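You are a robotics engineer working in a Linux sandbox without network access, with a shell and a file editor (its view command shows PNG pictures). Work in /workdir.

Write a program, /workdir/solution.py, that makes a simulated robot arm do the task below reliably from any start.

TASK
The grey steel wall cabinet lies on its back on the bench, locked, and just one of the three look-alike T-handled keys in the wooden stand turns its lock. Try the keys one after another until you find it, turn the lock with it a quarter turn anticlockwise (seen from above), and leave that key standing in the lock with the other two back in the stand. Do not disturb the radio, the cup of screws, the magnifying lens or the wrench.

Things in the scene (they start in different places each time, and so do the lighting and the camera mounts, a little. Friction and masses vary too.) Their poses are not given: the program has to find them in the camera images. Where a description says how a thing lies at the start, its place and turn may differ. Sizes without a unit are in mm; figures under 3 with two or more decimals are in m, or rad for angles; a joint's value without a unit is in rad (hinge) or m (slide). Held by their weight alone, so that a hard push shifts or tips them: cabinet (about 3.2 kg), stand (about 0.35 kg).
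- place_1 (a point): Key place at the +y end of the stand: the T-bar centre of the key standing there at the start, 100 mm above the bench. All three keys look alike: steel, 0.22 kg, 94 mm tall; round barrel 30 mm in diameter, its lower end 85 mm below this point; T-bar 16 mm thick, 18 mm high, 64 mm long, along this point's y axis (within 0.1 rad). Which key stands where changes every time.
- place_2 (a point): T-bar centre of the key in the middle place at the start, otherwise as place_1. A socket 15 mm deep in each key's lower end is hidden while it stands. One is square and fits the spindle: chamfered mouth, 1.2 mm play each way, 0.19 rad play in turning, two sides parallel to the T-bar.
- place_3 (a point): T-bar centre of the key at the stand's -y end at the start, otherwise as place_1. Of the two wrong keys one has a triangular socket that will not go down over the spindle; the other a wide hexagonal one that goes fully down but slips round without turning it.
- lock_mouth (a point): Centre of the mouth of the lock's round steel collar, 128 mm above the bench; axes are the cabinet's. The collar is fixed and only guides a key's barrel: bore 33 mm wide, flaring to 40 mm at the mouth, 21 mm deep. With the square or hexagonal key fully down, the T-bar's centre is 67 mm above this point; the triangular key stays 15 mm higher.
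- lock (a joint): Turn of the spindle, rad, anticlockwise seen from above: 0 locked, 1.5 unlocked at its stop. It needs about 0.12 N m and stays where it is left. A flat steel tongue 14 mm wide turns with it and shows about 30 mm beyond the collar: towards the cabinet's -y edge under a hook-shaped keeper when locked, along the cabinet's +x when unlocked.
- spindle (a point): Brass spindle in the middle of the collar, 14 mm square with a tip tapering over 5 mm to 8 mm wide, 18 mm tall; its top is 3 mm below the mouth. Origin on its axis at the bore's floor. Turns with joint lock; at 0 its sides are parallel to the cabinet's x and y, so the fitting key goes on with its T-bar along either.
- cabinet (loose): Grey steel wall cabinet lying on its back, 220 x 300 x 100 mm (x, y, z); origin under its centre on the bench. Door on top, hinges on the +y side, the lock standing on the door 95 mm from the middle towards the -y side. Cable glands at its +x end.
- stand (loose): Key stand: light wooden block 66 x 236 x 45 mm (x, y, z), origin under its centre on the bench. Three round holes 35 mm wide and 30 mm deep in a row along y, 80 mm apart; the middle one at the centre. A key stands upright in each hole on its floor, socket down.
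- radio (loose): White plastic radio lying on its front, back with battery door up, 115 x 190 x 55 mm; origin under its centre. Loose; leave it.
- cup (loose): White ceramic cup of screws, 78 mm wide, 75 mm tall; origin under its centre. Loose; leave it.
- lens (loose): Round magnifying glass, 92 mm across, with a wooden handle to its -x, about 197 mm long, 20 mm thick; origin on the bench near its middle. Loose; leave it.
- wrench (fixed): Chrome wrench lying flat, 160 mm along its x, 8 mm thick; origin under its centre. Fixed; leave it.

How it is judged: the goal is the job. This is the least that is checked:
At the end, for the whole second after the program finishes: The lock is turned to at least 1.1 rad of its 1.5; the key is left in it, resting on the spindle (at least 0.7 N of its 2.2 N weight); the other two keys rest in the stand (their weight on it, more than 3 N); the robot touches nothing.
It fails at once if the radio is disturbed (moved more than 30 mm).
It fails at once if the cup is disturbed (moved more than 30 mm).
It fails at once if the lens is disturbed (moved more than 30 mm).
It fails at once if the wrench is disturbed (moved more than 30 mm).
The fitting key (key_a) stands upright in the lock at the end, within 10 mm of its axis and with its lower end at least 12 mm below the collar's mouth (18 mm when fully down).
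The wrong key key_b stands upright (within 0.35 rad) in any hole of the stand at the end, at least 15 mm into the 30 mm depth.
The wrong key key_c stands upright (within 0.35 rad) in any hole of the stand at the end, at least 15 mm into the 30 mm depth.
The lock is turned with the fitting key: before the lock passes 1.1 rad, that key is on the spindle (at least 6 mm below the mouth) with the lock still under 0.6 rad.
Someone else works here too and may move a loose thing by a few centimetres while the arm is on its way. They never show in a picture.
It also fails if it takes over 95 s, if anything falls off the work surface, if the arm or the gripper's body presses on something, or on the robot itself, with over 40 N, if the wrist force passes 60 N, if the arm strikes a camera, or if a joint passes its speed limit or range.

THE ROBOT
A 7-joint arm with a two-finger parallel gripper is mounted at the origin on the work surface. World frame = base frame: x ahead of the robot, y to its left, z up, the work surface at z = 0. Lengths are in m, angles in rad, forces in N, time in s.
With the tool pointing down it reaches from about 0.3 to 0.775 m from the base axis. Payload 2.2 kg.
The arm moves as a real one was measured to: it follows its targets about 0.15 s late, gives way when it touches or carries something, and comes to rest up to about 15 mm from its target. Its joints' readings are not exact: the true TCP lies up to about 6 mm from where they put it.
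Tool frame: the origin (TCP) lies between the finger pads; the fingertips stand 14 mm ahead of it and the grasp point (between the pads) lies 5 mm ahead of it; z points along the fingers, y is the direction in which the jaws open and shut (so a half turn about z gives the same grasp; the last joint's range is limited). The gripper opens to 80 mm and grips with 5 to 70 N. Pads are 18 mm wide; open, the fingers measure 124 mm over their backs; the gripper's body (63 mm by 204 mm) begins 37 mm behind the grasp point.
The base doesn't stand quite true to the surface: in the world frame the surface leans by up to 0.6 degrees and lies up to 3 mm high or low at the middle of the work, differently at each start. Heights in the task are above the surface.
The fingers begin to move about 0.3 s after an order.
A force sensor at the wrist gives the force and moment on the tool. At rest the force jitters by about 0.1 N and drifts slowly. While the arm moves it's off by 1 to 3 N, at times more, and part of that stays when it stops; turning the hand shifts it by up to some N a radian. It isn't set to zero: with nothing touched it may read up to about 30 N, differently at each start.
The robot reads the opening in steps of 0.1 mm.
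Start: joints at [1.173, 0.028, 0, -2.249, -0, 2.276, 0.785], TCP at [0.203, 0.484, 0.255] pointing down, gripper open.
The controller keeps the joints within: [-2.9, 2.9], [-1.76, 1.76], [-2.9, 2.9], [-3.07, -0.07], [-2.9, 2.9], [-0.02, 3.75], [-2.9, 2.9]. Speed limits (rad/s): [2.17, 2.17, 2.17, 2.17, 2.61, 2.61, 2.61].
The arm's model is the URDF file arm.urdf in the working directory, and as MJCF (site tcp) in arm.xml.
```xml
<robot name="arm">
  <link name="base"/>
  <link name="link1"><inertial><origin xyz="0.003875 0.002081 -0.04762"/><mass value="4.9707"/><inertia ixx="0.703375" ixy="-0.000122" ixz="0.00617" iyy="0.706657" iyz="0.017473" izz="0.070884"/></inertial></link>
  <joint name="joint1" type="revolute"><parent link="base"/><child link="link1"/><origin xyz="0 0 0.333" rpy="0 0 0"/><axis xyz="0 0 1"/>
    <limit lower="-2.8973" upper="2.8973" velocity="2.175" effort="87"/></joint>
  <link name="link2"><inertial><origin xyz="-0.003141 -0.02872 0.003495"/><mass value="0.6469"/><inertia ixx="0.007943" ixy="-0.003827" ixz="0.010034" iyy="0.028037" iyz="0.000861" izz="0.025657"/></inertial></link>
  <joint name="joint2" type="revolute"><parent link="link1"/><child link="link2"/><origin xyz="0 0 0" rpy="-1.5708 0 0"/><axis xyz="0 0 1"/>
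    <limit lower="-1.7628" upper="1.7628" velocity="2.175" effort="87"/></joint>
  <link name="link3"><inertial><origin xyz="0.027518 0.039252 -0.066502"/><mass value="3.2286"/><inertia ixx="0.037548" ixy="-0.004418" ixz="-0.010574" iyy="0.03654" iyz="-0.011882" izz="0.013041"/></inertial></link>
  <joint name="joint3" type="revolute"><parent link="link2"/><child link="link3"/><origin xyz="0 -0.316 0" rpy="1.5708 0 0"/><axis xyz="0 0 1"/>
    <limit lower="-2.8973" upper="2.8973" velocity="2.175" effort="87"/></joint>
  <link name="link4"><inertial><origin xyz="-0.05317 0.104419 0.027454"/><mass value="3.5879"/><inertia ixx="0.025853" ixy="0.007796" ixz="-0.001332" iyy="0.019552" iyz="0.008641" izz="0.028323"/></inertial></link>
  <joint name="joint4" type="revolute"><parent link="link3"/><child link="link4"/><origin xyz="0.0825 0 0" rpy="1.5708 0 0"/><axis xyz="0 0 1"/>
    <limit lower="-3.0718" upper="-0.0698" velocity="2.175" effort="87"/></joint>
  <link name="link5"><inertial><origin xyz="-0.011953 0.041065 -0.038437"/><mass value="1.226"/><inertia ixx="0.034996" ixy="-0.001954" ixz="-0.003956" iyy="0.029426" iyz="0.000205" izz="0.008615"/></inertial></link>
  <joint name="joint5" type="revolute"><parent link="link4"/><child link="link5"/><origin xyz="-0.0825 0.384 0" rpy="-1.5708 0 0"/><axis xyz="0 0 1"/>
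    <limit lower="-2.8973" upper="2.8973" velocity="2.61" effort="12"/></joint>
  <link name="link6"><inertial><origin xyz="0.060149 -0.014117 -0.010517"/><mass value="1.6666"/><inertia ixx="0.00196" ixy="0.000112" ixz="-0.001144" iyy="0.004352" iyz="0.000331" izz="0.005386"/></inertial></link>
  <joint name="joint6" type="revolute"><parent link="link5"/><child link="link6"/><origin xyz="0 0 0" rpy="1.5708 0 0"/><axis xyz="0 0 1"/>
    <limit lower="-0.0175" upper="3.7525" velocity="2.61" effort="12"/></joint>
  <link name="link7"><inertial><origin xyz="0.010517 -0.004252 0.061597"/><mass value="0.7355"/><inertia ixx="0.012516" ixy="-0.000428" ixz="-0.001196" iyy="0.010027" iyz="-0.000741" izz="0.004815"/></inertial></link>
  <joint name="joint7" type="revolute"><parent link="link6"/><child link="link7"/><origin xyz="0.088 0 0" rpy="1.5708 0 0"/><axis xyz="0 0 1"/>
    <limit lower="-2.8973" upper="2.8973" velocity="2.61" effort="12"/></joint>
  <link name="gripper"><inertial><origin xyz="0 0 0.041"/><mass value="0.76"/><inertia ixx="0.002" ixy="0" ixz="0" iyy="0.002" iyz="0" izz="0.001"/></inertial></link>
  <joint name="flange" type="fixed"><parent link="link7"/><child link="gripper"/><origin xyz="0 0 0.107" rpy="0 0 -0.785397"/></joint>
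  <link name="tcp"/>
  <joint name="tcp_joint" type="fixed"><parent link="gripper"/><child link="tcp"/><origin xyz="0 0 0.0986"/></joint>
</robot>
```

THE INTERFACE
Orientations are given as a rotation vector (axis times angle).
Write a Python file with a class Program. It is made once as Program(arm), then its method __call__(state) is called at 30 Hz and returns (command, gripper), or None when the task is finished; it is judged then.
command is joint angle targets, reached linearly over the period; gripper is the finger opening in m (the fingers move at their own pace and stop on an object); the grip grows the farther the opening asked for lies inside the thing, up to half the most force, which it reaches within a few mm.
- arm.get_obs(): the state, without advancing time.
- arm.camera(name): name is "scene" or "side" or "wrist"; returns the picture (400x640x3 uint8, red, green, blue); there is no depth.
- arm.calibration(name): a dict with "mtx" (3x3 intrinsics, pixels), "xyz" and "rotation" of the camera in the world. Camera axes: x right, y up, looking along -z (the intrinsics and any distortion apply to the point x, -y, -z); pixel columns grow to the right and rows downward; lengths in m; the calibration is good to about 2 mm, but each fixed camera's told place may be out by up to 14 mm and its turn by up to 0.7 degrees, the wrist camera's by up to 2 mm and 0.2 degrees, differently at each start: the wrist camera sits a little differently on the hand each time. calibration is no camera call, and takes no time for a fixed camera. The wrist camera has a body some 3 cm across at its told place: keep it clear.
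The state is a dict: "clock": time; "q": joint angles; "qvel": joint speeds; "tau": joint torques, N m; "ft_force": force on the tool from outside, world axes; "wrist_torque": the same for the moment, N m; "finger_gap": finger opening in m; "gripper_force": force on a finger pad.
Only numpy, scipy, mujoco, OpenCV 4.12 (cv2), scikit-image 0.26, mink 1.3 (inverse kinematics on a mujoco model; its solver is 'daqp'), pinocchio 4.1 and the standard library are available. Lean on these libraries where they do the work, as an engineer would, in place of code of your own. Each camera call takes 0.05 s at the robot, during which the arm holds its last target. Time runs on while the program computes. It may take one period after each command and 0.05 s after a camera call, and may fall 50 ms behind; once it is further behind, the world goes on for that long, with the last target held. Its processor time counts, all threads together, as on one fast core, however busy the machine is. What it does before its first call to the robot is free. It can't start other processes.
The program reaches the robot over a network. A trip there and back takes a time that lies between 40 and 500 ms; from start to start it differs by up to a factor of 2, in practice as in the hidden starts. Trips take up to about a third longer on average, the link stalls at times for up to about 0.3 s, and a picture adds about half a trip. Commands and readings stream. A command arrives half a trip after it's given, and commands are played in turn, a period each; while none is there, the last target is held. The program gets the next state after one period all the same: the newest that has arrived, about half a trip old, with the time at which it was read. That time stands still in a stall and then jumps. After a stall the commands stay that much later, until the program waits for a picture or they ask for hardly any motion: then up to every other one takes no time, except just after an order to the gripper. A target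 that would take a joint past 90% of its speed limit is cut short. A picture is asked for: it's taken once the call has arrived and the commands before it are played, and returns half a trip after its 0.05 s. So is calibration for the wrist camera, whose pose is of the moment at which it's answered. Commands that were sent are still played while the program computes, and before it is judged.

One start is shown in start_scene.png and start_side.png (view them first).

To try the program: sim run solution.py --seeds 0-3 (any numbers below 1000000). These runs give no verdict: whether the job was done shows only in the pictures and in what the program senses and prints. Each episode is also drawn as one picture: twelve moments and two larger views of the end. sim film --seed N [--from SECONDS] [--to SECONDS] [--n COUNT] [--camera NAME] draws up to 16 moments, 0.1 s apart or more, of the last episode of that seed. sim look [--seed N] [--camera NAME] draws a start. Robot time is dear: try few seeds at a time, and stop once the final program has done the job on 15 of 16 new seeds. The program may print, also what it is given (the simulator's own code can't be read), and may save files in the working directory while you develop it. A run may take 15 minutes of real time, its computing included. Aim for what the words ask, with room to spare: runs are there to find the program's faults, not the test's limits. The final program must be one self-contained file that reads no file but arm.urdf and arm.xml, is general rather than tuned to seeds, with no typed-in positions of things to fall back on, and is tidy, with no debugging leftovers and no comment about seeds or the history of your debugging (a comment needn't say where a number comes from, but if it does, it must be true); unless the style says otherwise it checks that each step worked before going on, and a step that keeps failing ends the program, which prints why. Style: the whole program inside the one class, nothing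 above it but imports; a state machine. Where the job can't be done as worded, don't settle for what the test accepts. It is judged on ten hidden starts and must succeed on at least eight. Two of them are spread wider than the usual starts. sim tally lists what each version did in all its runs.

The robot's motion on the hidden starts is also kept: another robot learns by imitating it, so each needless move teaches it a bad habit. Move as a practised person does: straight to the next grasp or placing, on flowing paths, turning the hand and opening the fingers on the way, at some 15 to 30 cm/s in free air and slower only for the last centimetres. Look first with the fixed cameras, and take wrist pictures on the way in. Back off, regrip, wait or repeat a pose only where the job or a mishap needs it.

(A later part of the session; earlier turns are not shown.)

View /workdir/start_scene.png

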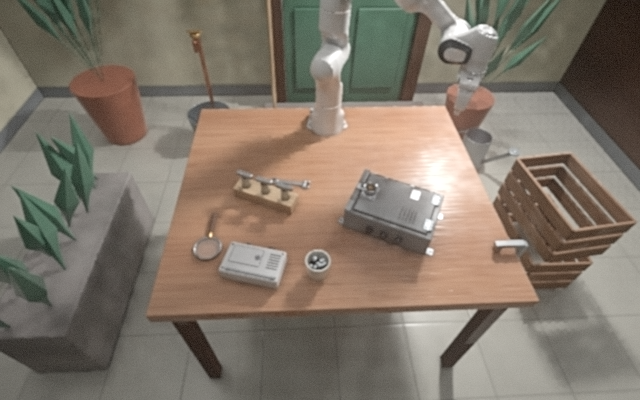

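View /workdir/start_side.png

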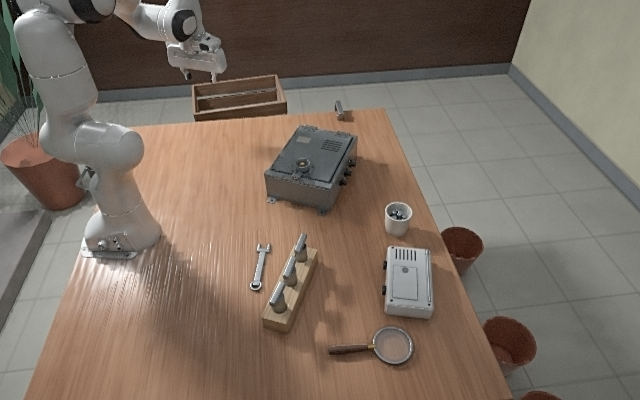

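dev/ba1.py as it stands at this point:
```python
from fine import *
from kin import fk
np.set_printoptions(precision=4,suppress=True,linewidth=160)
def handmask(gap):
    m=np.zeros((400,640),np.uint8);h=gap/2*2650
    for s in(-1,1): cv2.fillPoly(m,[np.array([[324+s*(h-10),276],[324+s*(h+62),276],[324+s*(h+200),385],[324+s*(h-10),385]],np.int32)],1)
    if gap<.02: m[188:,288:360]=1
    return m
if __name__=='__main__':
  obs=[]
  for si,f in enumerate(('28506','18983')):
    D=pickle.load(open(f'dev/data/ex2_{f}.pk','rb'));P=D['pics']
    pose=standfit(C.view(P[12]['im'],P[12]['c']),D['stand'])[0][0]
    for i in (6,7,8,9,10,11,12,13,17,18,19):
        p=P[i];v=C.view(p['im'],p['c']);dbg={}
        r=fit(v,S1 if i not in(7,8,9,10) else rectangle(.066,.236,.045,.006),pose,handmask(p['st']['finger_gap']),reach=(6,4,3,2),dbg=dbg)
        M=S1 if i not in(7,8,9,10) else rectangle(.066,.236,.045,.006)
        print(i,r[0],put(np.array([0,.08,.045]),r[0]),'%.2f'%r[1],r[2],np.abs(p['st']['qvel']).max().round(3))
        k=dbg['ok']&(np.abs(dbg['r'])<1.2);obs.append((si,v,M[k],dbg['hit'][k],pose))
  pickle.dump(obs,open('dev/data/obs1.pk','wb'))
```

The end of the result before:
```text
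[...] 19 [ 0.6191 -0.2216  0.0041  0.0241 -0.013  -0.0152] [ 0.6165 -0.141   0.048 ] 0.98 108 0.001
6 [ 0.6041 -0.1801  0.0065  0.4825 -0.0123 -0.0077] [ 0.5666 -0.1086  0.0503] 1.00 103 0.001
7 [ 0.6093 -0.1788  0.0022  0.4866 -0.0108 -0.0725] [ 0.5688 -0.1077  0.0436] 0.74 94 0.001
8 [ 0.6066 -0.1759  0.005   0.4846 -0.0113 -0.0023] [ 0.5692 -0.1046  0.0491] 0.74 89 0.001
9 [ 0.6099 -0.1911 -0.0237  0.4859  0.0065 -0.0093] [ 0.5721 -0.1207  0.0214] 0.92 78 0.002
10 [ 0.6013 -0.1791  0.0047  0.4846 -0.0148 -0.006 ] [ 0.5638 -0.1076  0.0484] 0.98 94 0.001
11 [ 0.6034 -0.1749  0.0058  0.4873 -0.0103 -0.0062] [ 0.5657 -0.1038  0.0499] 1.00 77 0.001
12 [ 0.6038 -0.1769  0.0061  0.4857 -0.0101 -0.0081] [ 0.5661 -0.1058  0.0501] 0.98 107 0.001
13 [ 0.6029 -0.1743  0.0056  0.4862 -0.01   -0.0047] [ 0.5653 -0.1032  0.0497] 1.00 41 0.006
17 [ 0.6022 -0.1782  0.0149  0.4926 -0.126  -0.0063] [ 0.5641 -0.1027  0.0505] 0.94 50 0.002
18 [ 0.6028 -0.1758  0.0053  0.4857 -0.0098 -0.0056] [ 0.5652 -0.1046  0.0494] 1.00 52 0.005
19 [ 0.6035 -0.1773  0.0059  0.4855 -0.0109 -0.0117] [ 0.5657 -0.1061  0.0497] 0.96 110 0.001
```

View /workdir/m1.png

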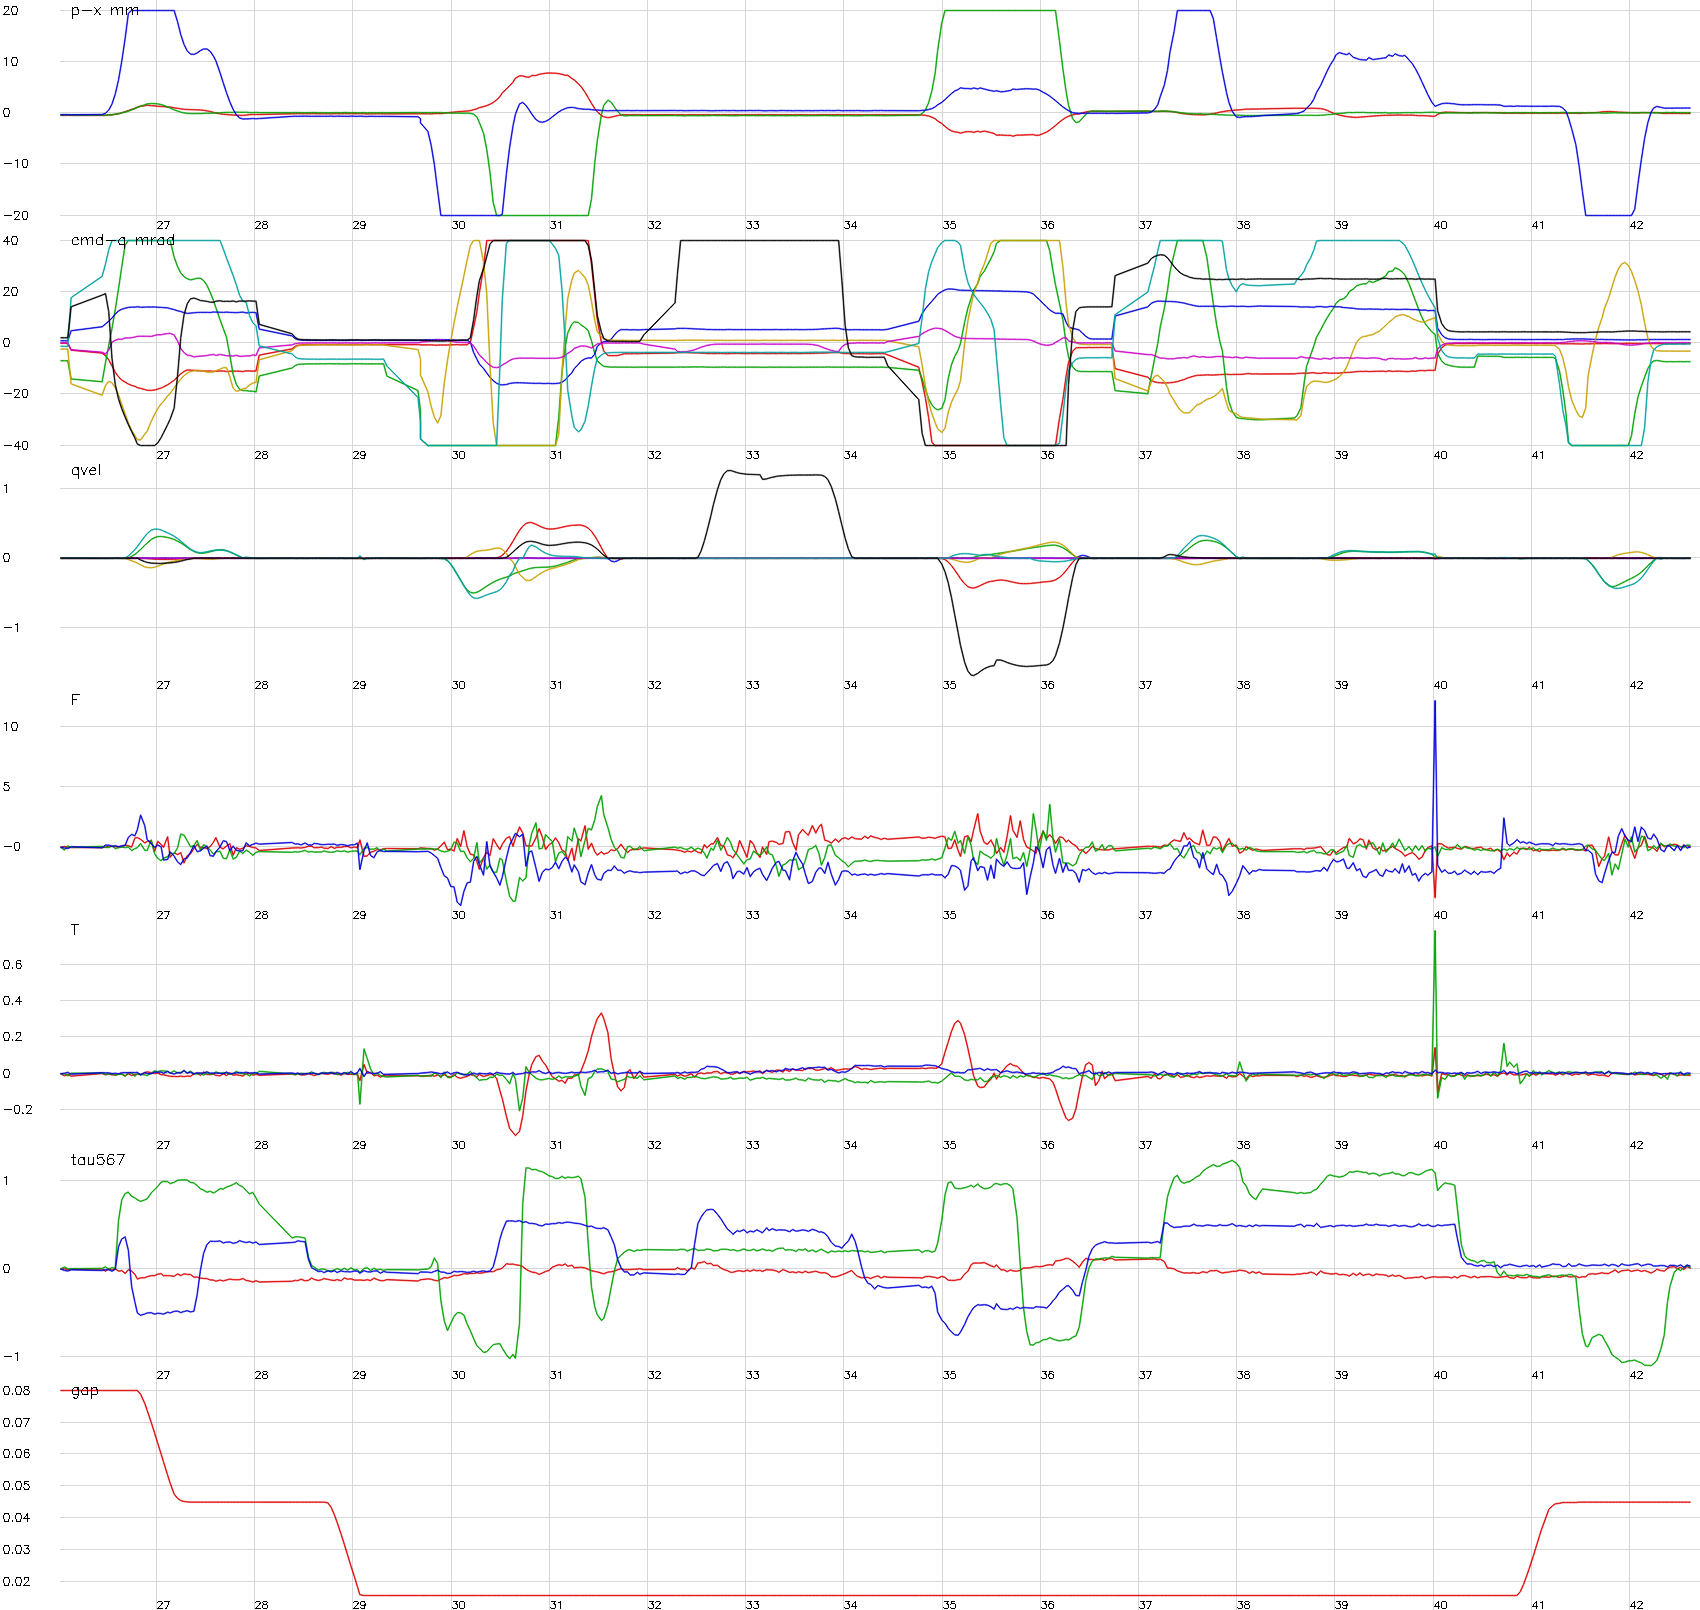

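```bash
cd /workdir; cat > dev/ba2.py <<'E'
from ba1 import *
obs=pickle.load(open('dev/data/obs1.pk','rb'))
ids=(6,7,8,9,10,11,12,13,17,18,19)
Ps=[pickle.load(open(f'dev/data/ex2_{f}.pk','rb'))['pics'] for f in('28506','18983')]
for p in Ps[0][::3]:
    x,Rm=fk(p['st']['q']);print(Rm.T@(p['c']['xyz']-x),R.from_matrix(Rm.T@R.from_rotvec(p['c']['rotation']).as_matrix()).as_rotvec())
p=Ps[0][12];x,Rm=fk(p['st']['q']);v=C.view(p['im'],p['c']);mp=Rm.T@(v['p']-x);mR=Rm.T@v['R'];K=v['K']
O=[(o,Ps[o[0]][ids[i%11]]['st']['q'],ids[i%11]) for i,o in enumerate(obs)]
def cam(q,g,s):
    x,Rm=fk(q+s[6:13]);return x+Rm@(mp+s[13:16]),Rm@mR@R.from_rotvec(s[16:19]).as_matrix()
def pr(P,c,g):
    X=(P-c[0])@c[1];x=X[:,:2]/X[:,2:];x=x*(1+g[3]*(x*x).sum(1,keepdims=True));return x*K[0,0]*(1+g[0])+K[:2,2]+g[1:3]
for name,sg,sq,sr in(('none',1e-6,1e-6,1e-6),('intr',1,1e-6,.003),('joints',1e-6,.03,.003),('mount',1e-6,.002,.05),('all',1,.03,.003)):
    sig=np.r_[np.array([.03,10,10,.1])*sg,np.tile(np.r_[[1,1,1,1,.006,.006],[sq]*7,[.002]*3,[sr]*3],2)]
    def res(z,split=False):
        y=z*sig;g=y[:4];out=[]
        for (si,v,M,hit,pose),q,i in O:
            if i in(7,9):continue
            s=y[4+19*si:23+19*si];c=cam(q,g,s);po=np.r_[pose[:4],0,0]+s[:6]
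            u=pr(put(M[:,:3],po),c,g);t=pr(put(M[:,:3]+1e-3*np.c_[-np.sin(M[:,3]),np.cos(M[:,3]),0*M[:,0]],po),c,g)-u;t/=np.linalg.norm(t,axis=1)[:,None]
            out.append(((u-hit)*t[:,::-1]*[1,-1]).sum(1))
        return out if split else np.r_[np.concatenate(out)/.5,z]
    z=least_squares(res,0*sig,loss='soft_l1',max_nfev=30).x;y=z*sig
    print(name,np.array([r.std() for r in res(z,True)]).round(2),'\n g',y[:4])
    for si in(0,1): s=y[4+19*si:23+19*si];print(' pose',s[:6],'dq',s[6:13],'mount',s[13:])
E
python dev/ba2.py
```

```text
[ 0.0702 -0.0037 -0.078 ] [2.046  2.0447 0.3375]
[ 0.0702 -0.0037 -0.078 ] [2.0461 2.0446 0.3375]
[ 0.0702 -0.0037 -0.078 ] [2.046  2.0447 0.3375]
[ 0.0702 -0.0037 -0.078 ] [2.046  2.0448 0.3375]
[ 0.0702 -0.0037 -0.078 ] [2.0461 2.0447 0.3375]
[ 0.0702 -0.0037 -0.0781] [2.0461 2.0446 0.3375]
[ 0.0702 -0.0037 -0.0781] [2.046  2.0447 0.3374]
none [0.6  0.59 2.73 0.5  0.72 1.43 1.49 0.36 0.62 1.51 0.64 2.81 1.28 0.71 1.55 1.55 0.39 0.64] 
 g [-0. -0.  0. -0.]
 pose [-0.0005 -0.0006  0.     -0.0006 -0.0257 -0.0335] dq [ 0.  0. -0. -0.  0. -0.  0.] mount [-0.0015 -0.0011 -0.0004  0.      0.      0.    ]
 pose [ 0.0026 -0.0014 -0.0015 -0.0025 -0.0152 -0.0261] dq [ 0. -0. -0. -0.  0.  0.  0.] mount [-0.0029  0.0014  0.0008  0.      0.      0.    ]
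intr [0.86 0.9  0.37 0.32 0.28 0.44 1.85 0.28 0.31 0.28 0.9  0.31 0.33 0.27 0.3  2.08 0.28 0.25] 
 g [ 0.0036  0.0916  0.514  -0.0149]
 pose [-0.002  -0.0017 -0.0036 -0.0328 -0.0009 -0.0295] dq [-0.  0. -0. -0.  0. -0.  0.] mount [-0.0081  0.0019 -0.0002  0.0213 -0.0092  0.0307]
 pose [ 0.0009 -0.004  -0.0049 -0.0368  0.0125 -0.0046] dq [-0.  0. -0. -0.  0. -0.  0.] mount [-0.0115  0.0017  0.0004  0.0271 -0.0005  0.0375]
joints [1.   0.49 0.16 0.2  0.24 0.23 1.97 0.17 0.26 0.15 0.41 0.21 0.16 0.24 0.2  2.08 0.24 0.22] 
 g [ 0. -0. -0.  0.]
 pose [-0.0021  0.0234 -0.0128  0.0066  0.0093 -0.0076] dq [ 0.0001  0.014   0.0244 -0.0044  0.0221 -0.0057  0.002 ] mount [-0.0003  0.0015 -0.0002 -0.0051 -0.0005 -0.0003]
 pose [-0.0056 -0.0054 -0.0096 -0.0402  0.0036  0.0078] dq [ 0.0002  0.015  -0.0117  0.0067  0.0185 -0.0145  0.0165] mount [-0.004   0.0026  0.0002  0.      0.0025  0.0006]
mount [1.05 0.58 0.17 0.18 0.23 0.17 1.98 0.17 0.25 0.15 0.41 0.23 0.2  0.24 0.25 2.09 0.23 0.22] 
 g [ 0. -0. -0. -0.]
 pose [-0.0051  0.0076 -0.0067 -0.0176  0.0008 -0.0137] dq [-0.      0.0025  0.0035 -0.007   0.0198 -0.0054  0.0001] mount [-0.0014  0.0015 -0.0001 -0.0016 -0.0017  0.008 ]
 pose [-0.0025  0.0012 -0.0047 -0.0274  0.0051  0.0007] dq [ 0.      0.0022 -0.0014 -0.0003  0.0192 -0.0116  0.0001] mount [-0.0042  0.0033  0.0003  0.0008 -0.0017  0.0125]
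all [1.02 0.47 0.15 0.19 0.24 0.19 1.97 0.18 0.25 0.15 0.41 0.22 0.15 0.24 0.17 2.1  0.23 0.22] 
 g [ 0.0049 -1.3989 -0.5936 -0.0041]
 pose [-0.0002  0.0214 -0.0103  0.002   0.0067 -0.0105] dq [-0.0003  0.0138  0.0217  0.0041  0.0247 -0.0119  0.0034] mount [ 0.0009  0.0008 -0.0003 -0.0065 -0.0022 -0.0007]
 pose [-0.003  -0.0064 -0.0062 -0.0445  0.0012  0.0036] dq [ 0.      0.0126 -0.0123  0.0144  0.0197 -0.0206  0.0203] mount [-0.0029  0.002   0.0003 -0.0006  0.0003  0.0001]
```

```bash
cd /workdir; cat > dev/z2.py <<'E'
from ba1 import *
DQ=np.array([0,.002,0,-.004,.0195,-.009,0])
D=pickle.load(open('dev/data/ex2_18983.pk','rb'));P=D['pics']
x,Rm=fk(P[12]['st']['q']);v=C.view(P[12]['im'],P[12]['c']);mp=Rm.T@(v['p']-x);mR=Rm.T@v['R']
def vw(p,dq=DQ):
    v=C.view(p['im'],p['c']);x,Rm=fk(p['st']['q']+dq);v['p']=x+Rm@mp;v['R']=Rm@mR;return v
if __name__=='__main__':
    T=[cv2.resize(P[i]['im'][:330,80:580,::-1],None,fx=1.9,fy=1.9,interpolation=cv2.INTER_CUBIC) for i in(1,3,4,5)]
    cv2.imwrite('m1.png',np.vstack([np.hstack(T[:2]),np.hstack(T[2:])]))
E
python dev/z2.py
```

View /workdir/m1.png

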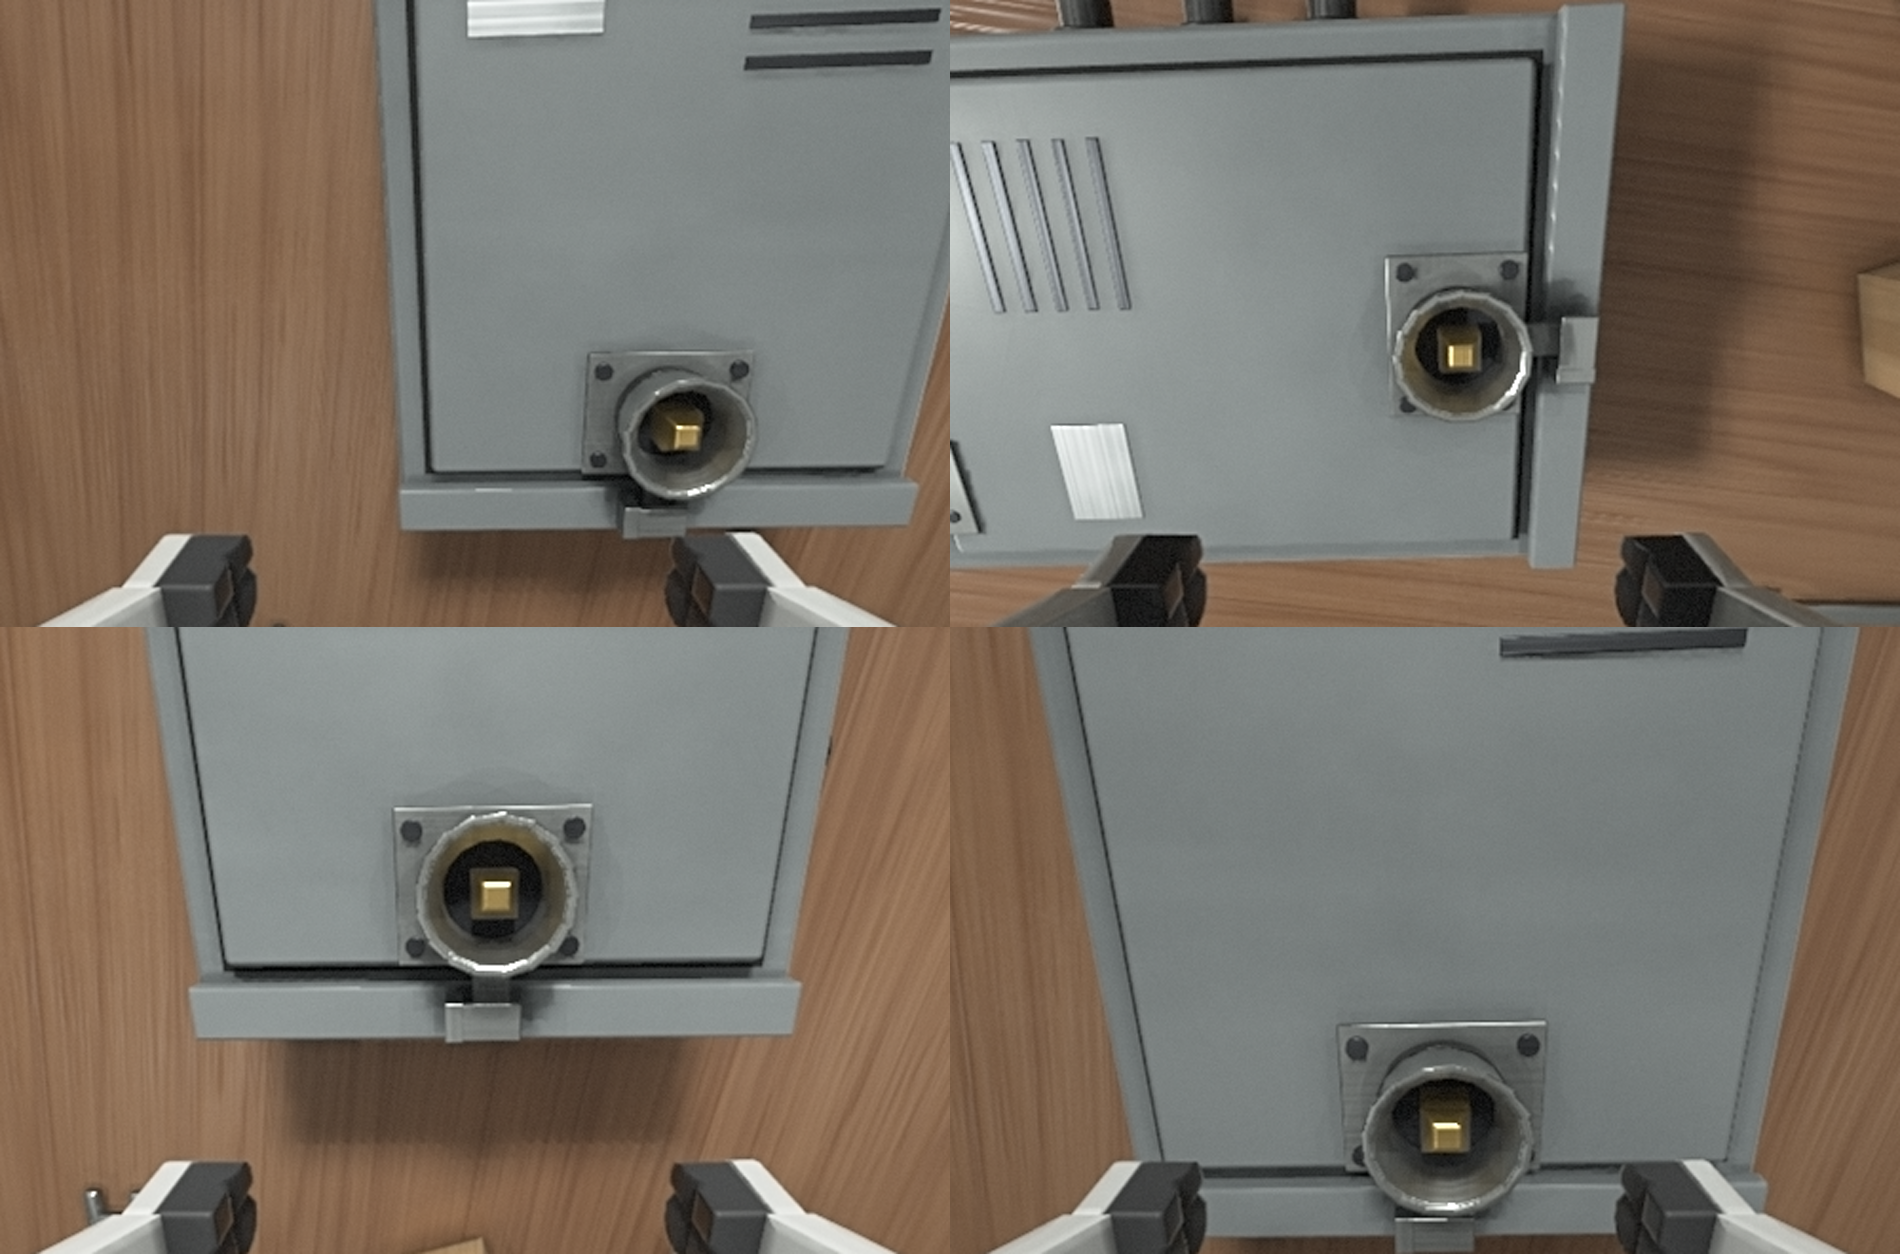

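```bash
cd /workdir; cat > dev/z3.py <<'E'
from z2 import *
V={i:vw(P[i]) for i in(1,3,4,5)};off={1:(0,0),3:(950,0),4:(0,627),5:(950,627)}
pts={'rail-x':{1:(402,529),3:(1573,567),4:(197,1037)},'rail+x':{1:(910,524),3:(1624,4),4:(794,1034)},'railin':{1:(400,491),3:(1531,568),4:(191,990)},
'door-':{1:(432,470),3:(1512,538),4:(226,962)},'door+':{1:(884,466),3:(1535,59),4:(762,960)},
'plate-':{1:(587,353),4:(394,807),5:(1339,1024)},'plate+':{1:(754,351),3:(1385,256),4:(592,804),5:(1546,1021)},
's-+':{1:(603,372),4:(411,831),5:(1356,1048),3:(1407,407)},'s++':{1:(739,370),3:(1405,272),4:(574,828),5:(1528,1045)},'s--':{1:(598,460),4:(415,947)},'s+-':{3:(1510,270),4:(571,945)},
'sp':{1:(687,435),3:(1460,356),4:(496,896),5:(1446,1136)},'col':{1:(688,438),3:(1461,357),4:(497,895),5:(1448,1141)}}
X={}
for k,o in pts.items():
    r=least_squares(lambda x:np.concatenate([proj(V[i],x)-((np.array(u)-off[i]+.5)/1.9-.5+[80,0]) for i,u in o.items()]),[.5,.2,.1]);X[k]=r.x;print(k,r.x,np.abs(r.fun).max().round(1))
d=X['rail+x']-X['rail-x'];yaw=np.arctan2(d[1],d[0]);print(yaw)
for k in X: print(k,(R.from_rotvec([0,0,-yaw]).apply(X[k]-X['col'])*1e3+[0,0,128]).round(1))
E
python dev/z3.py
```

```text
rail-x [0.4374 0.0998 0.099 ] 1.4
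rail+x [0.6555 0.1375 0.0989] 1.1
railin [0.4344 0.1183 0.0989] 0.9
door- [0.4465 0.1298 0.0965] 1.8
door+ [0.6365 0.1618 0.096 ] 0.9
plate- [0.5001 0.1923 0.1028] 1.0
plate+ [0.5637 0.2029 0.1013] 2.0
s-+ [0.5069 0.1861 0.1045] 1.2
s++ [0.5593 0.1948 0.103 ] 1.8
s-- [0.5131 0.149  0.106 ] 0.7
s+- [0.5665 0.1567 0.1003] 0.3
sp [0.5364 0.172  0.1243] 2.0
col [0.5365 0.172  0.1265] 2.2
0.17132586239300718
rail-x [-110.   -54.2  100.5]
rail+x [111.3 -54.2 100.5]
railin [-109.8  -35.5  100.4]
door- [-96.  -26.3  98.1]
door+ [ 96.8 -27.1  97.6]
plate- [-32.5  26.2 104.3]
plate+ [ 32.   25.8 102.8]
s-+ [-26.8  18.9 106.1]
s++ [ 26.3  18.6 104.6]
s-- [-27.  -18.6 107.5]
s+- [ 26.9 -20.2 101.8]
sp [ -0.2   0.  125.9]
col [  0.   0. 128.]
```

```bash
cd /workdir; cat > dev/z4.py <<'E'
import pickle,cv2,numpy as np
out=[]
for f in('28506','18983'):
    P=pickle.load(open(f'dev/data/ex2_{f}.pk','rb'))['pics']
    out.append(np.hstack([cv2.resize(P[i]['im'][160:330,265:385,::-1],None,fx=4,fy=4,interpolation=cv2.INTER_CUBIC) for i in(14,15,17,18)]))
cv2.imwrite('m1.png',np.vstack(out))
E
python dev/z4.py
```

View /workdir/m1.png

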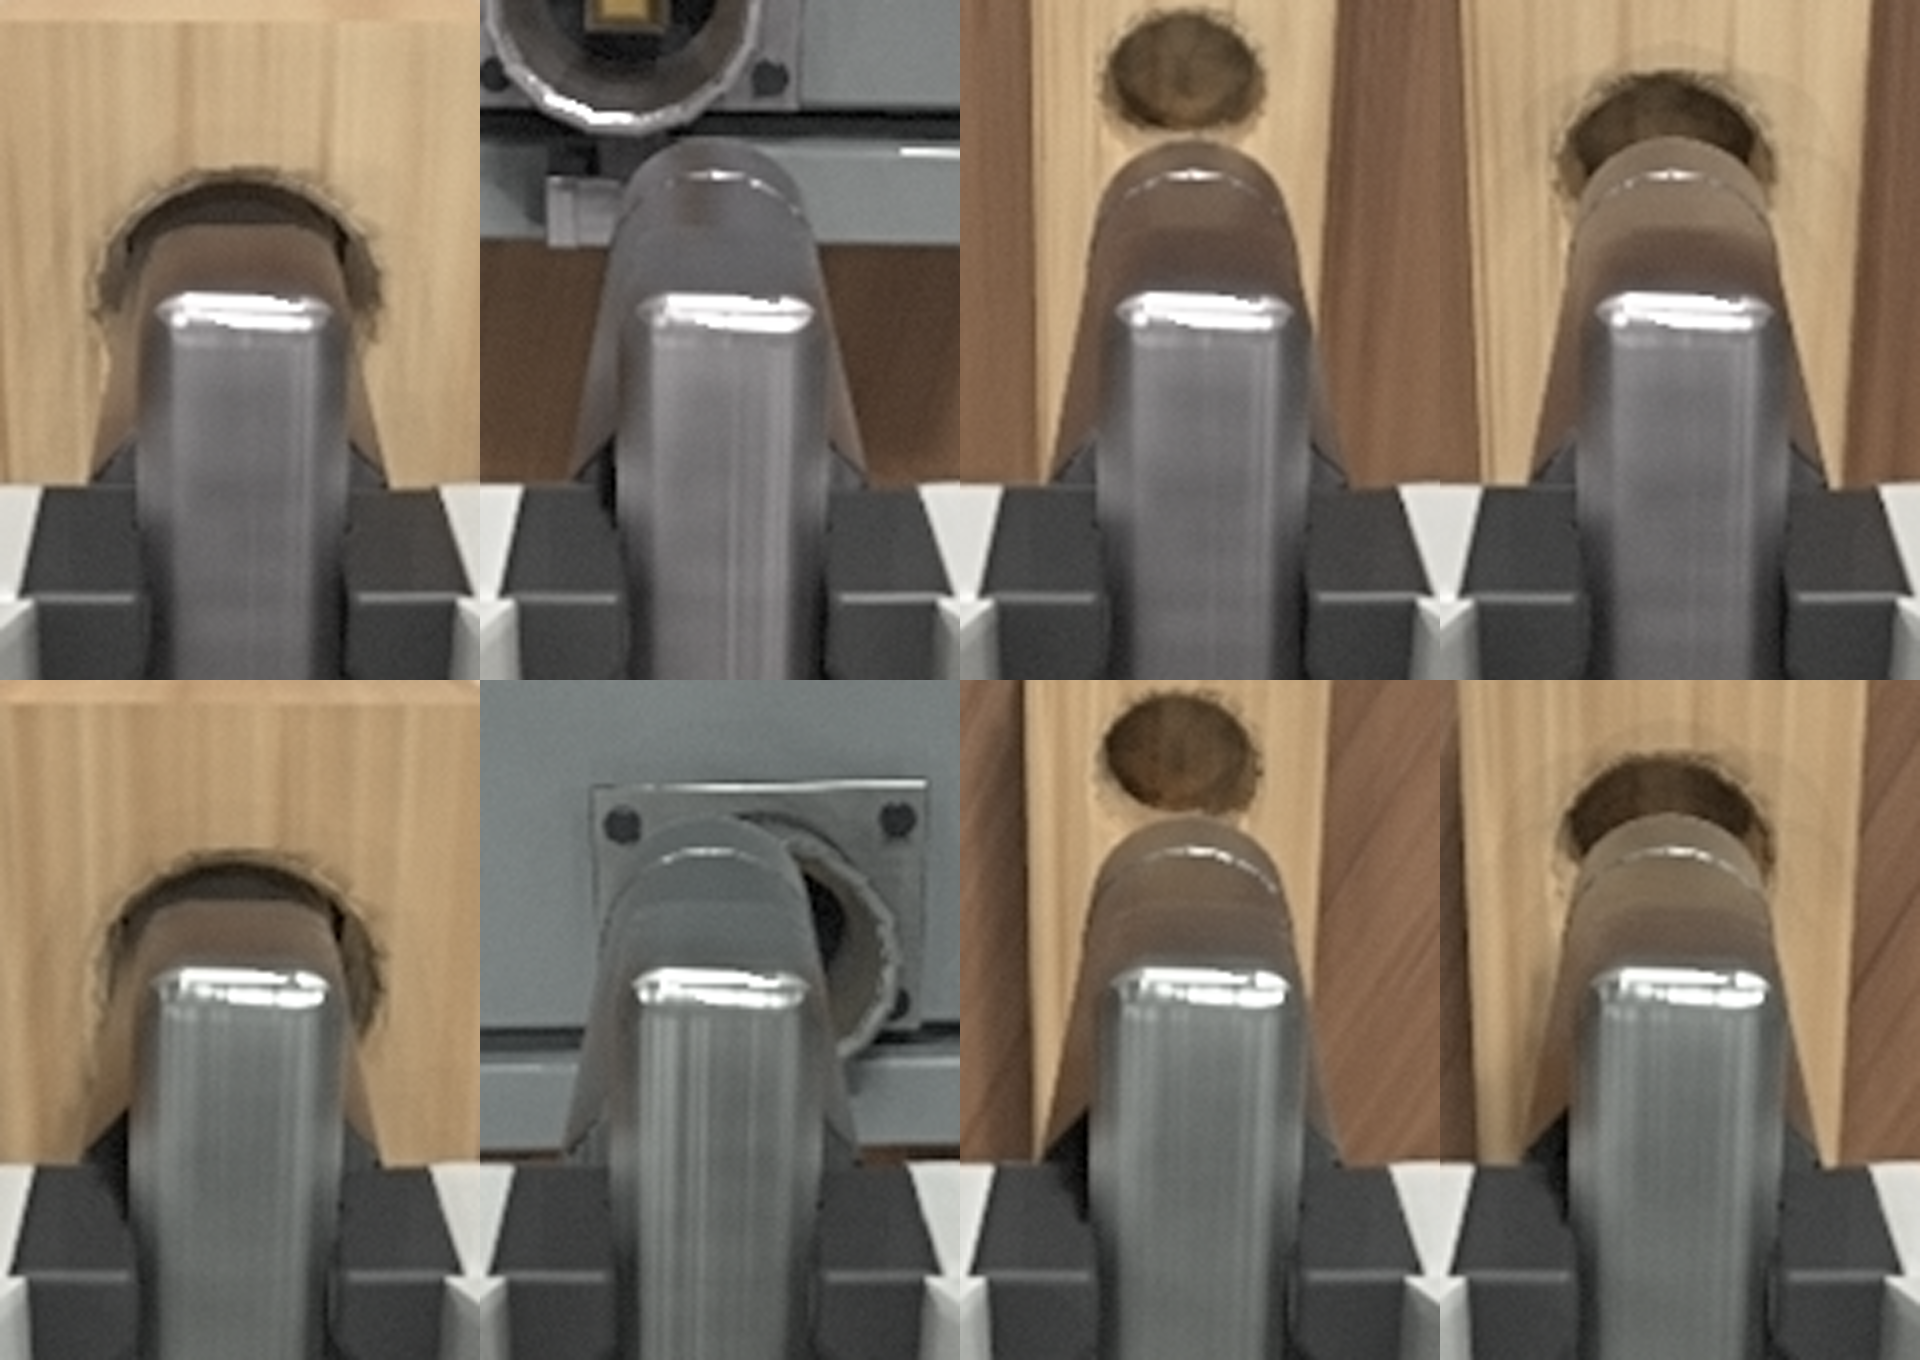

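```bash
cd /workdir; cat > dev/ba3.py <<'E'
from ba1 import *
import z2,sys,glob
from z2 import mp,mR
def seg(a,b,z,ang,step=.006):
    a,b=np.array(a),np.array(b);n=max(1,round(np.linalg.norm(b-a)/step));u=(np.arange(n)[:,None]+.5)/n
    return np.c_[a+(b-a)*u,np.full(n,z),np.full(n,ang),np.zeros(n)]
H=np.pi/2
G={'rail':np.vstack([seg((-.108,-.055),(-.022,-.055),.1,-H),seg((.014,-.055),(.108,-.055),.1,-H)]),
'railend':np.vstack([seg((s*.11,-.054),(s*.11,-.036),.1,H-s*H,.004) for s in(-1,1)]),
'body':np.vstack([seg((s*.11,-.025),(s*.11,.15),.093,H-s*H) for s in(-1,1)]),
'screw':np.vstack([circle(.0035,.105,8,a*.027,b*.019) for a in(-1,1) for b in(-1,1)]),
'collar':circle(.023,.128,24),
'plate':np.vstack([seg((-.03,.026),(.03,.026),.103,H)]+[seg((s*.032,-.01),(s*.032,.024),.103,H-s*H) for s in(-1,1)]),
'stop':rectangle(.066,.236,.045,.006),'sbot':np.array([r for r in rectangle(.066,.236,0,.006) if abs(r[3]-H)<.1]),'hole':circle(.0175,.045,16,0,.08)}
names=list(G)
def model(keys,dim):
    M=[];gi=[]
    for k in keys:
        i=names.index(k);m=G[k].copy();m[:,0]+=dim[i,0]*np.cos(m[:,3]);m[:,1]+=dim[i,0]*np.sin(m[:,3]);m[:,2]+=dim[i,1];m[:,4]=i;M.append(m)
    return np.vstack(M)
LK=names[:6]
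if __name__=='__main__':
  files=['ex2_28506','ex2_18983','ex1_46972','ex1_90320'];N=len(files)
  Ds=[pickle.load(open(f'dev/data/{f}.pk','rb')) for f in files];K=Ds[0]['pics'][0]['c']['mtx']
  LS=np.vstack([model(LK,np.zeros((9,2)))[::2],seg((-.09,-.0275),(.09,-.0275),.097,-H,.012)]);LS[:,4]=0
  init=[]
  for D in Ds:
    P=D['pics'];v=z2.vw(P[0]);g=np.r_[C.place(np.array([[0,-.095,0]]),D['cab'])[0,:2],D['cab'][2]]
    yaws=g[2]+np.arange(-.2,.21,.02);lo=g[:2]-.06;S=C.scores(v,LS,lo,lo+.12,yaws,.002);k,i,j=np.unravel_index(S.argmax(),S.shape)
    lp=fit(v,model(LK,np.zeros((9,2))),np.r_[lo+.002*np.array([i,j]),0,yaws[k],0,0],handmask(.08))[0]
    sp=standfit(z2.vw(P[12 if len(P)>9 else 2]),D['stand'])[0][0];init.append((lp,sp));print(lp,sp)
  # globals: dq(7) dims(18) | per run: lock(4) stand(4) lean(2) dq(7) mount(6)
  sig=np.r_[[1e-5]+[.02]*6,np.tile([.002,.003],9),np.tile(np.r_[[.1]*8,[.005]*2,[float(sys.argv[1])]*7,[.001]*3,[.002]*3],N)]
  sig[7+1]=sig[7+3]=sig[7+2]=sig[7+13]=sig[7+12]=1e-5
  z=np.zeros(len(sig));z[:7]=z2.DQ/sig[:7]
  def unpack(z,si):
    y=z*sig;s=y[25+23*si:48+23*si];return y[7:25].reshape(9,2),[np.r_[init[si][k][:4]+s[4*k:4*k+4],s[8:10]] for k in(0,1)],y[:7]+s[10:17],s[17:]
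  def cam(q,dq,mo):
    x,Rm=fk(q+dq);return dict(p=x+Rm@(mp+mo[:3]),R=Rm@mR@R.from_rotvec(mo[3:]).as_matrix(),K=K)
  for it in range(3):
    O=[]
    for si,D in enumerate(Ds):
      dim,po,dq,mo=unpack(z,si)
      for i,p in enumerate(D['pics']):
        k=0 if p['label']=='lock' or i in(15,16) else 1
        keys=LK if k==0 else ['stop']+(['sbot'] if i not in(7,8,9,10) else [])+(['hole'] if i==17 else [])
        if k==1 and i in(7,):continue
        v=dict(cam(p['st']['q'],dq,mo),im=p['im']);dbg={};M=model(keys,dim)
        fit(v,M,po[k],handmask(p['st']['finger_gap']),reach=(5,3,2) if it==0 else (3,2),dbg=dbg,sig=(.003,.003,.003,.02,.001,.001))
        ok=dbg['ok']&(np.abs(dbg['r'])<1.2);O.append((si,k,i,p['st']['q'],model(keys,0*dim)[ok],dbg['hit'][ok]))
    def res(z,split=False):
      out=[];U=[unpack(z,si) for si in range(N)]
      for si,k,i,q,M,hit in O:
        dim,po,dq,mo=U[si];v=cam(q,dq,mo);gi=M[:,4].astype(int);n=np.c_[np.cos(M[:,3]),np.sin(M[:,3]),0*gi]
        X=M[:,:3]+n*dim[gi,:1]+dim[gi,1:]*[0,0,1];uu=proj(v,put(np.r_[X,X+1e-3*n[:,[1,0,2]]*[-1,1,0]],po[k]));u=uu[:len(X)];t=uu[len(X):]-u;t/=np.linalg.norm(t,axis=1)[:,None]
        out.append(((u-hit)*t[:,::-1]*[1,-1]).sum(1))
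      return out if split else np.r_[np.concatenate(out)/.8,z]
    z=least_squares(res,z,loss='soft_l1',max_nfev=12).x
  print(np.array([np.sqrt((r**2).mean()) for r in res(z,True)]).round(2));print('dq',(z*sig)[:7]);print({k:(d*1e3).round(2).tolist() for k,d in zip(names,unpack(z,0)[0])})
  r=np.concatenate(res(z,True));gi=np.concatenate([o[4][:,4] for o in O]);print({k:(round(r[gi==i].std(),2),int((gi==i).sum())) for i,k in enumerate(names)})
  for si in range(N): dim,po,dq,mo=unpack(z,si);print(po[0],po[1][:4],'dq',dq,'mount',mo)
E
time python dev/ba3.py 1e-5; python dev/ba3.py .005 | tail -8
```

```text
[ 0.5676  0.1335 -0.0069  0.2208 -0.0083 -0.0066] [ 0.6128 -0.215  -0.0012  0.012   0.0056 -0.0039]
[ 0.5383  0.1692 -0.0031  0.174   0.0062 -0.0025] [ 0.5968 -0.1717  0.0006  0.4722  0.0068 -0.0006]
[ 0.526   0.2299 -0.0016 -0.283   0.0013  0.012 ] [ 0.521  -0.0709  0.002   0.0775  0.0041  0.0058]
[ 0.6042  0.2371 -0.0074  0.0625 -0.009  -0.0074] [ 0.471  -0.1267 -0.0003 -0.2104 -0.0031  0.0039]
[0.62 0.76 0.65 0.45 0.52 0.44 0.28 0.43 0.15 0.14 0.16 0.22 0.17 0.2  0.75 0.45 0.23 0.17 0.23 0.64 0.5  0.55 0.44 0.49 0.57 0.15 0.45 0.21 0.19 0.19 0.24
 0.26 0.2  0.58 0.44 0.22 0.23 0.2  0.41 0.42 0.21 0.15 0.15 0.33 0.39 0.22 0.2  0.22]
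dq [-0.      0.0092 -0.0025  0.0052  0.0201 -0.01    0.0134]
{'rail': [-0.74, 0.0], 'railend': [-0.0, -0.0], 'body': [-1.32, -0.42], 'screw': [-0.13, -0.15], 'collar': [-0.7, 1.07], 'plate': [-0.14, 0.7], 'stop': [0.01, 0.0], 'sbot': [0.2, -0.19], 'hole': [0.59, -0.41]}
{'rail': (np.float64(0.35), 526), 'railend': (np.float64(0.5), 99), 'body': (np.float64(0.53), 894), 'screw': (np.float64(0.62), 364), 'collar': (np.float64(0.67), 324), 'plate': (np.float64(0.52), 356), 'stop': (np.float64(0.24), 1886), 'sbot': (np.float64(0.18), 242), 'hole': (np.float64(0.34), 16)}
[ 0.5714  0.1342 -0.0039  0.2052  0.0025 -0.0009] [ 0.6149 -0.2188 -0.0025 -0.0035] dq [-0.      0.0092 -0.0025  0.0052  0.0201 -0.01    0.0134] mount [-0.002   0.001  -0.0001  0.0026  0.0014 -0.0004]
[0.5408 0.171  0.0007 0.1545 0.005  0.0042] [ 0.5998 -0.1751 -0.0006  0.4553] dq [-0.      0.0092 -0.0025  0.0052  0.0201 -0.01    0.0134] mount [-0.002   0.0017  0.      0.0035 -0.0009  0.0005]
[ 0.53    0.2297  0.0012 -0.2954  0.0022 -0.0025] [ 0.5234 -0.0732  0.0021  0.0614] dq [-0.      0.0092 -0.0025  0.0052  0.0201 -0.01    0.0134] mount [-0.0002 -0.0003 -0.     -0.0011  0.0018  0.0003]
[ 0.6066  0.2372 -0.0041  0.0428 -0.0046  0.0046] [ 0.4728 -0.1282  0.0002 -0.2264] dq [-0.      0.0092 -0.0025  0.0052  0.0201 -0.01    0.0134] mount [-0.      0.0001 -0.0003 -0.0007  0.0001 -0.0001]
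 0.26 0.17 0.59 0.45 0.23 0.24 0.2  0.41 0.42 0.22 0.14 0.15 0.34 0.39 0.23 0.21 0.21]
dq [ 0.      0.0089 -0.003   0.0039  0.0195 -0.0093  0.0123]
{'rail': [-0.74, 0.0], 'railend': [-0.0, -0.0], 'body': [-1.49, -0.23], 'screw': [-0.15, -0.1], 'collar': [-0.71, 1.09], 'plate': [-0.15, 0.8], 'stop': [0.01, 0.0], 'sbot': [0.18, -0.22], 'hole': [0.6, -0.42]}
{'rail': (np.float64(0.35), 526), 'railend': (np.float64(0.47), 102), 'body': (np.float64(0.46), 887), 'screw': (np.float64(0.63), 371), 'collar': (np.float64(0.67), 328), 'plate': (np.float64(0.51), 351), 'stop': (np.float64(0.24), 1885), 'sbot': (np.float64(0.19), 242), 'hole': (np.float64(0.34), 16)}
[ 0.572   0.1332 -0.0044  0.2031  0.0023 -0.0007] [ 0.6147 -0.22   -0.003  -0.0053] dq [ 0.0001  0.0101 -0.004   0.0053  0.0192 -0.0089  0.0136] mount [-0.0023  0.0012 -0.0001  0.0038  0.0004  0.0001]
[0.5402 0.1716 0.0005 0.1558 0.0049 0.0053] [ 0.5997 -0.1743 -0.0009  0.4568] dq [ 0.0001  0.0097 -0.0016  0.0052  0.0207 -0.0105  0.0133] mount [-0.0019  0.0016  0.      0.0027 -0.0004 -0.0002]
[ 0.5285  0.2288  0.0003 -0.2936  0.0019 -0.0008] [ 0.5215 -0.0735  0.0011  0.0632] dq [ 0.0001  0.008  -0.0031  0.0007  0.0197 -0.0083  0.0112] mount [-0.0002 -0.0003 -0.0001 -0.0011  0.0011  0.0002]
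[ 0.6066  0.2366 -0.0039  0.0441 -0.0042  0.0048] [ 0.4725 -0.1286  0.0002 -0.2251] dq [ 0.0001  0.0083 -0.0034  0.0043  0.0194 -0.0101  0.0118] mount [-0.0001  0.0001 -0.0003 -0.0002  0.     -0.0001]

real	0m16.039s
user	0m28.225s
sys	0m0.238s
```

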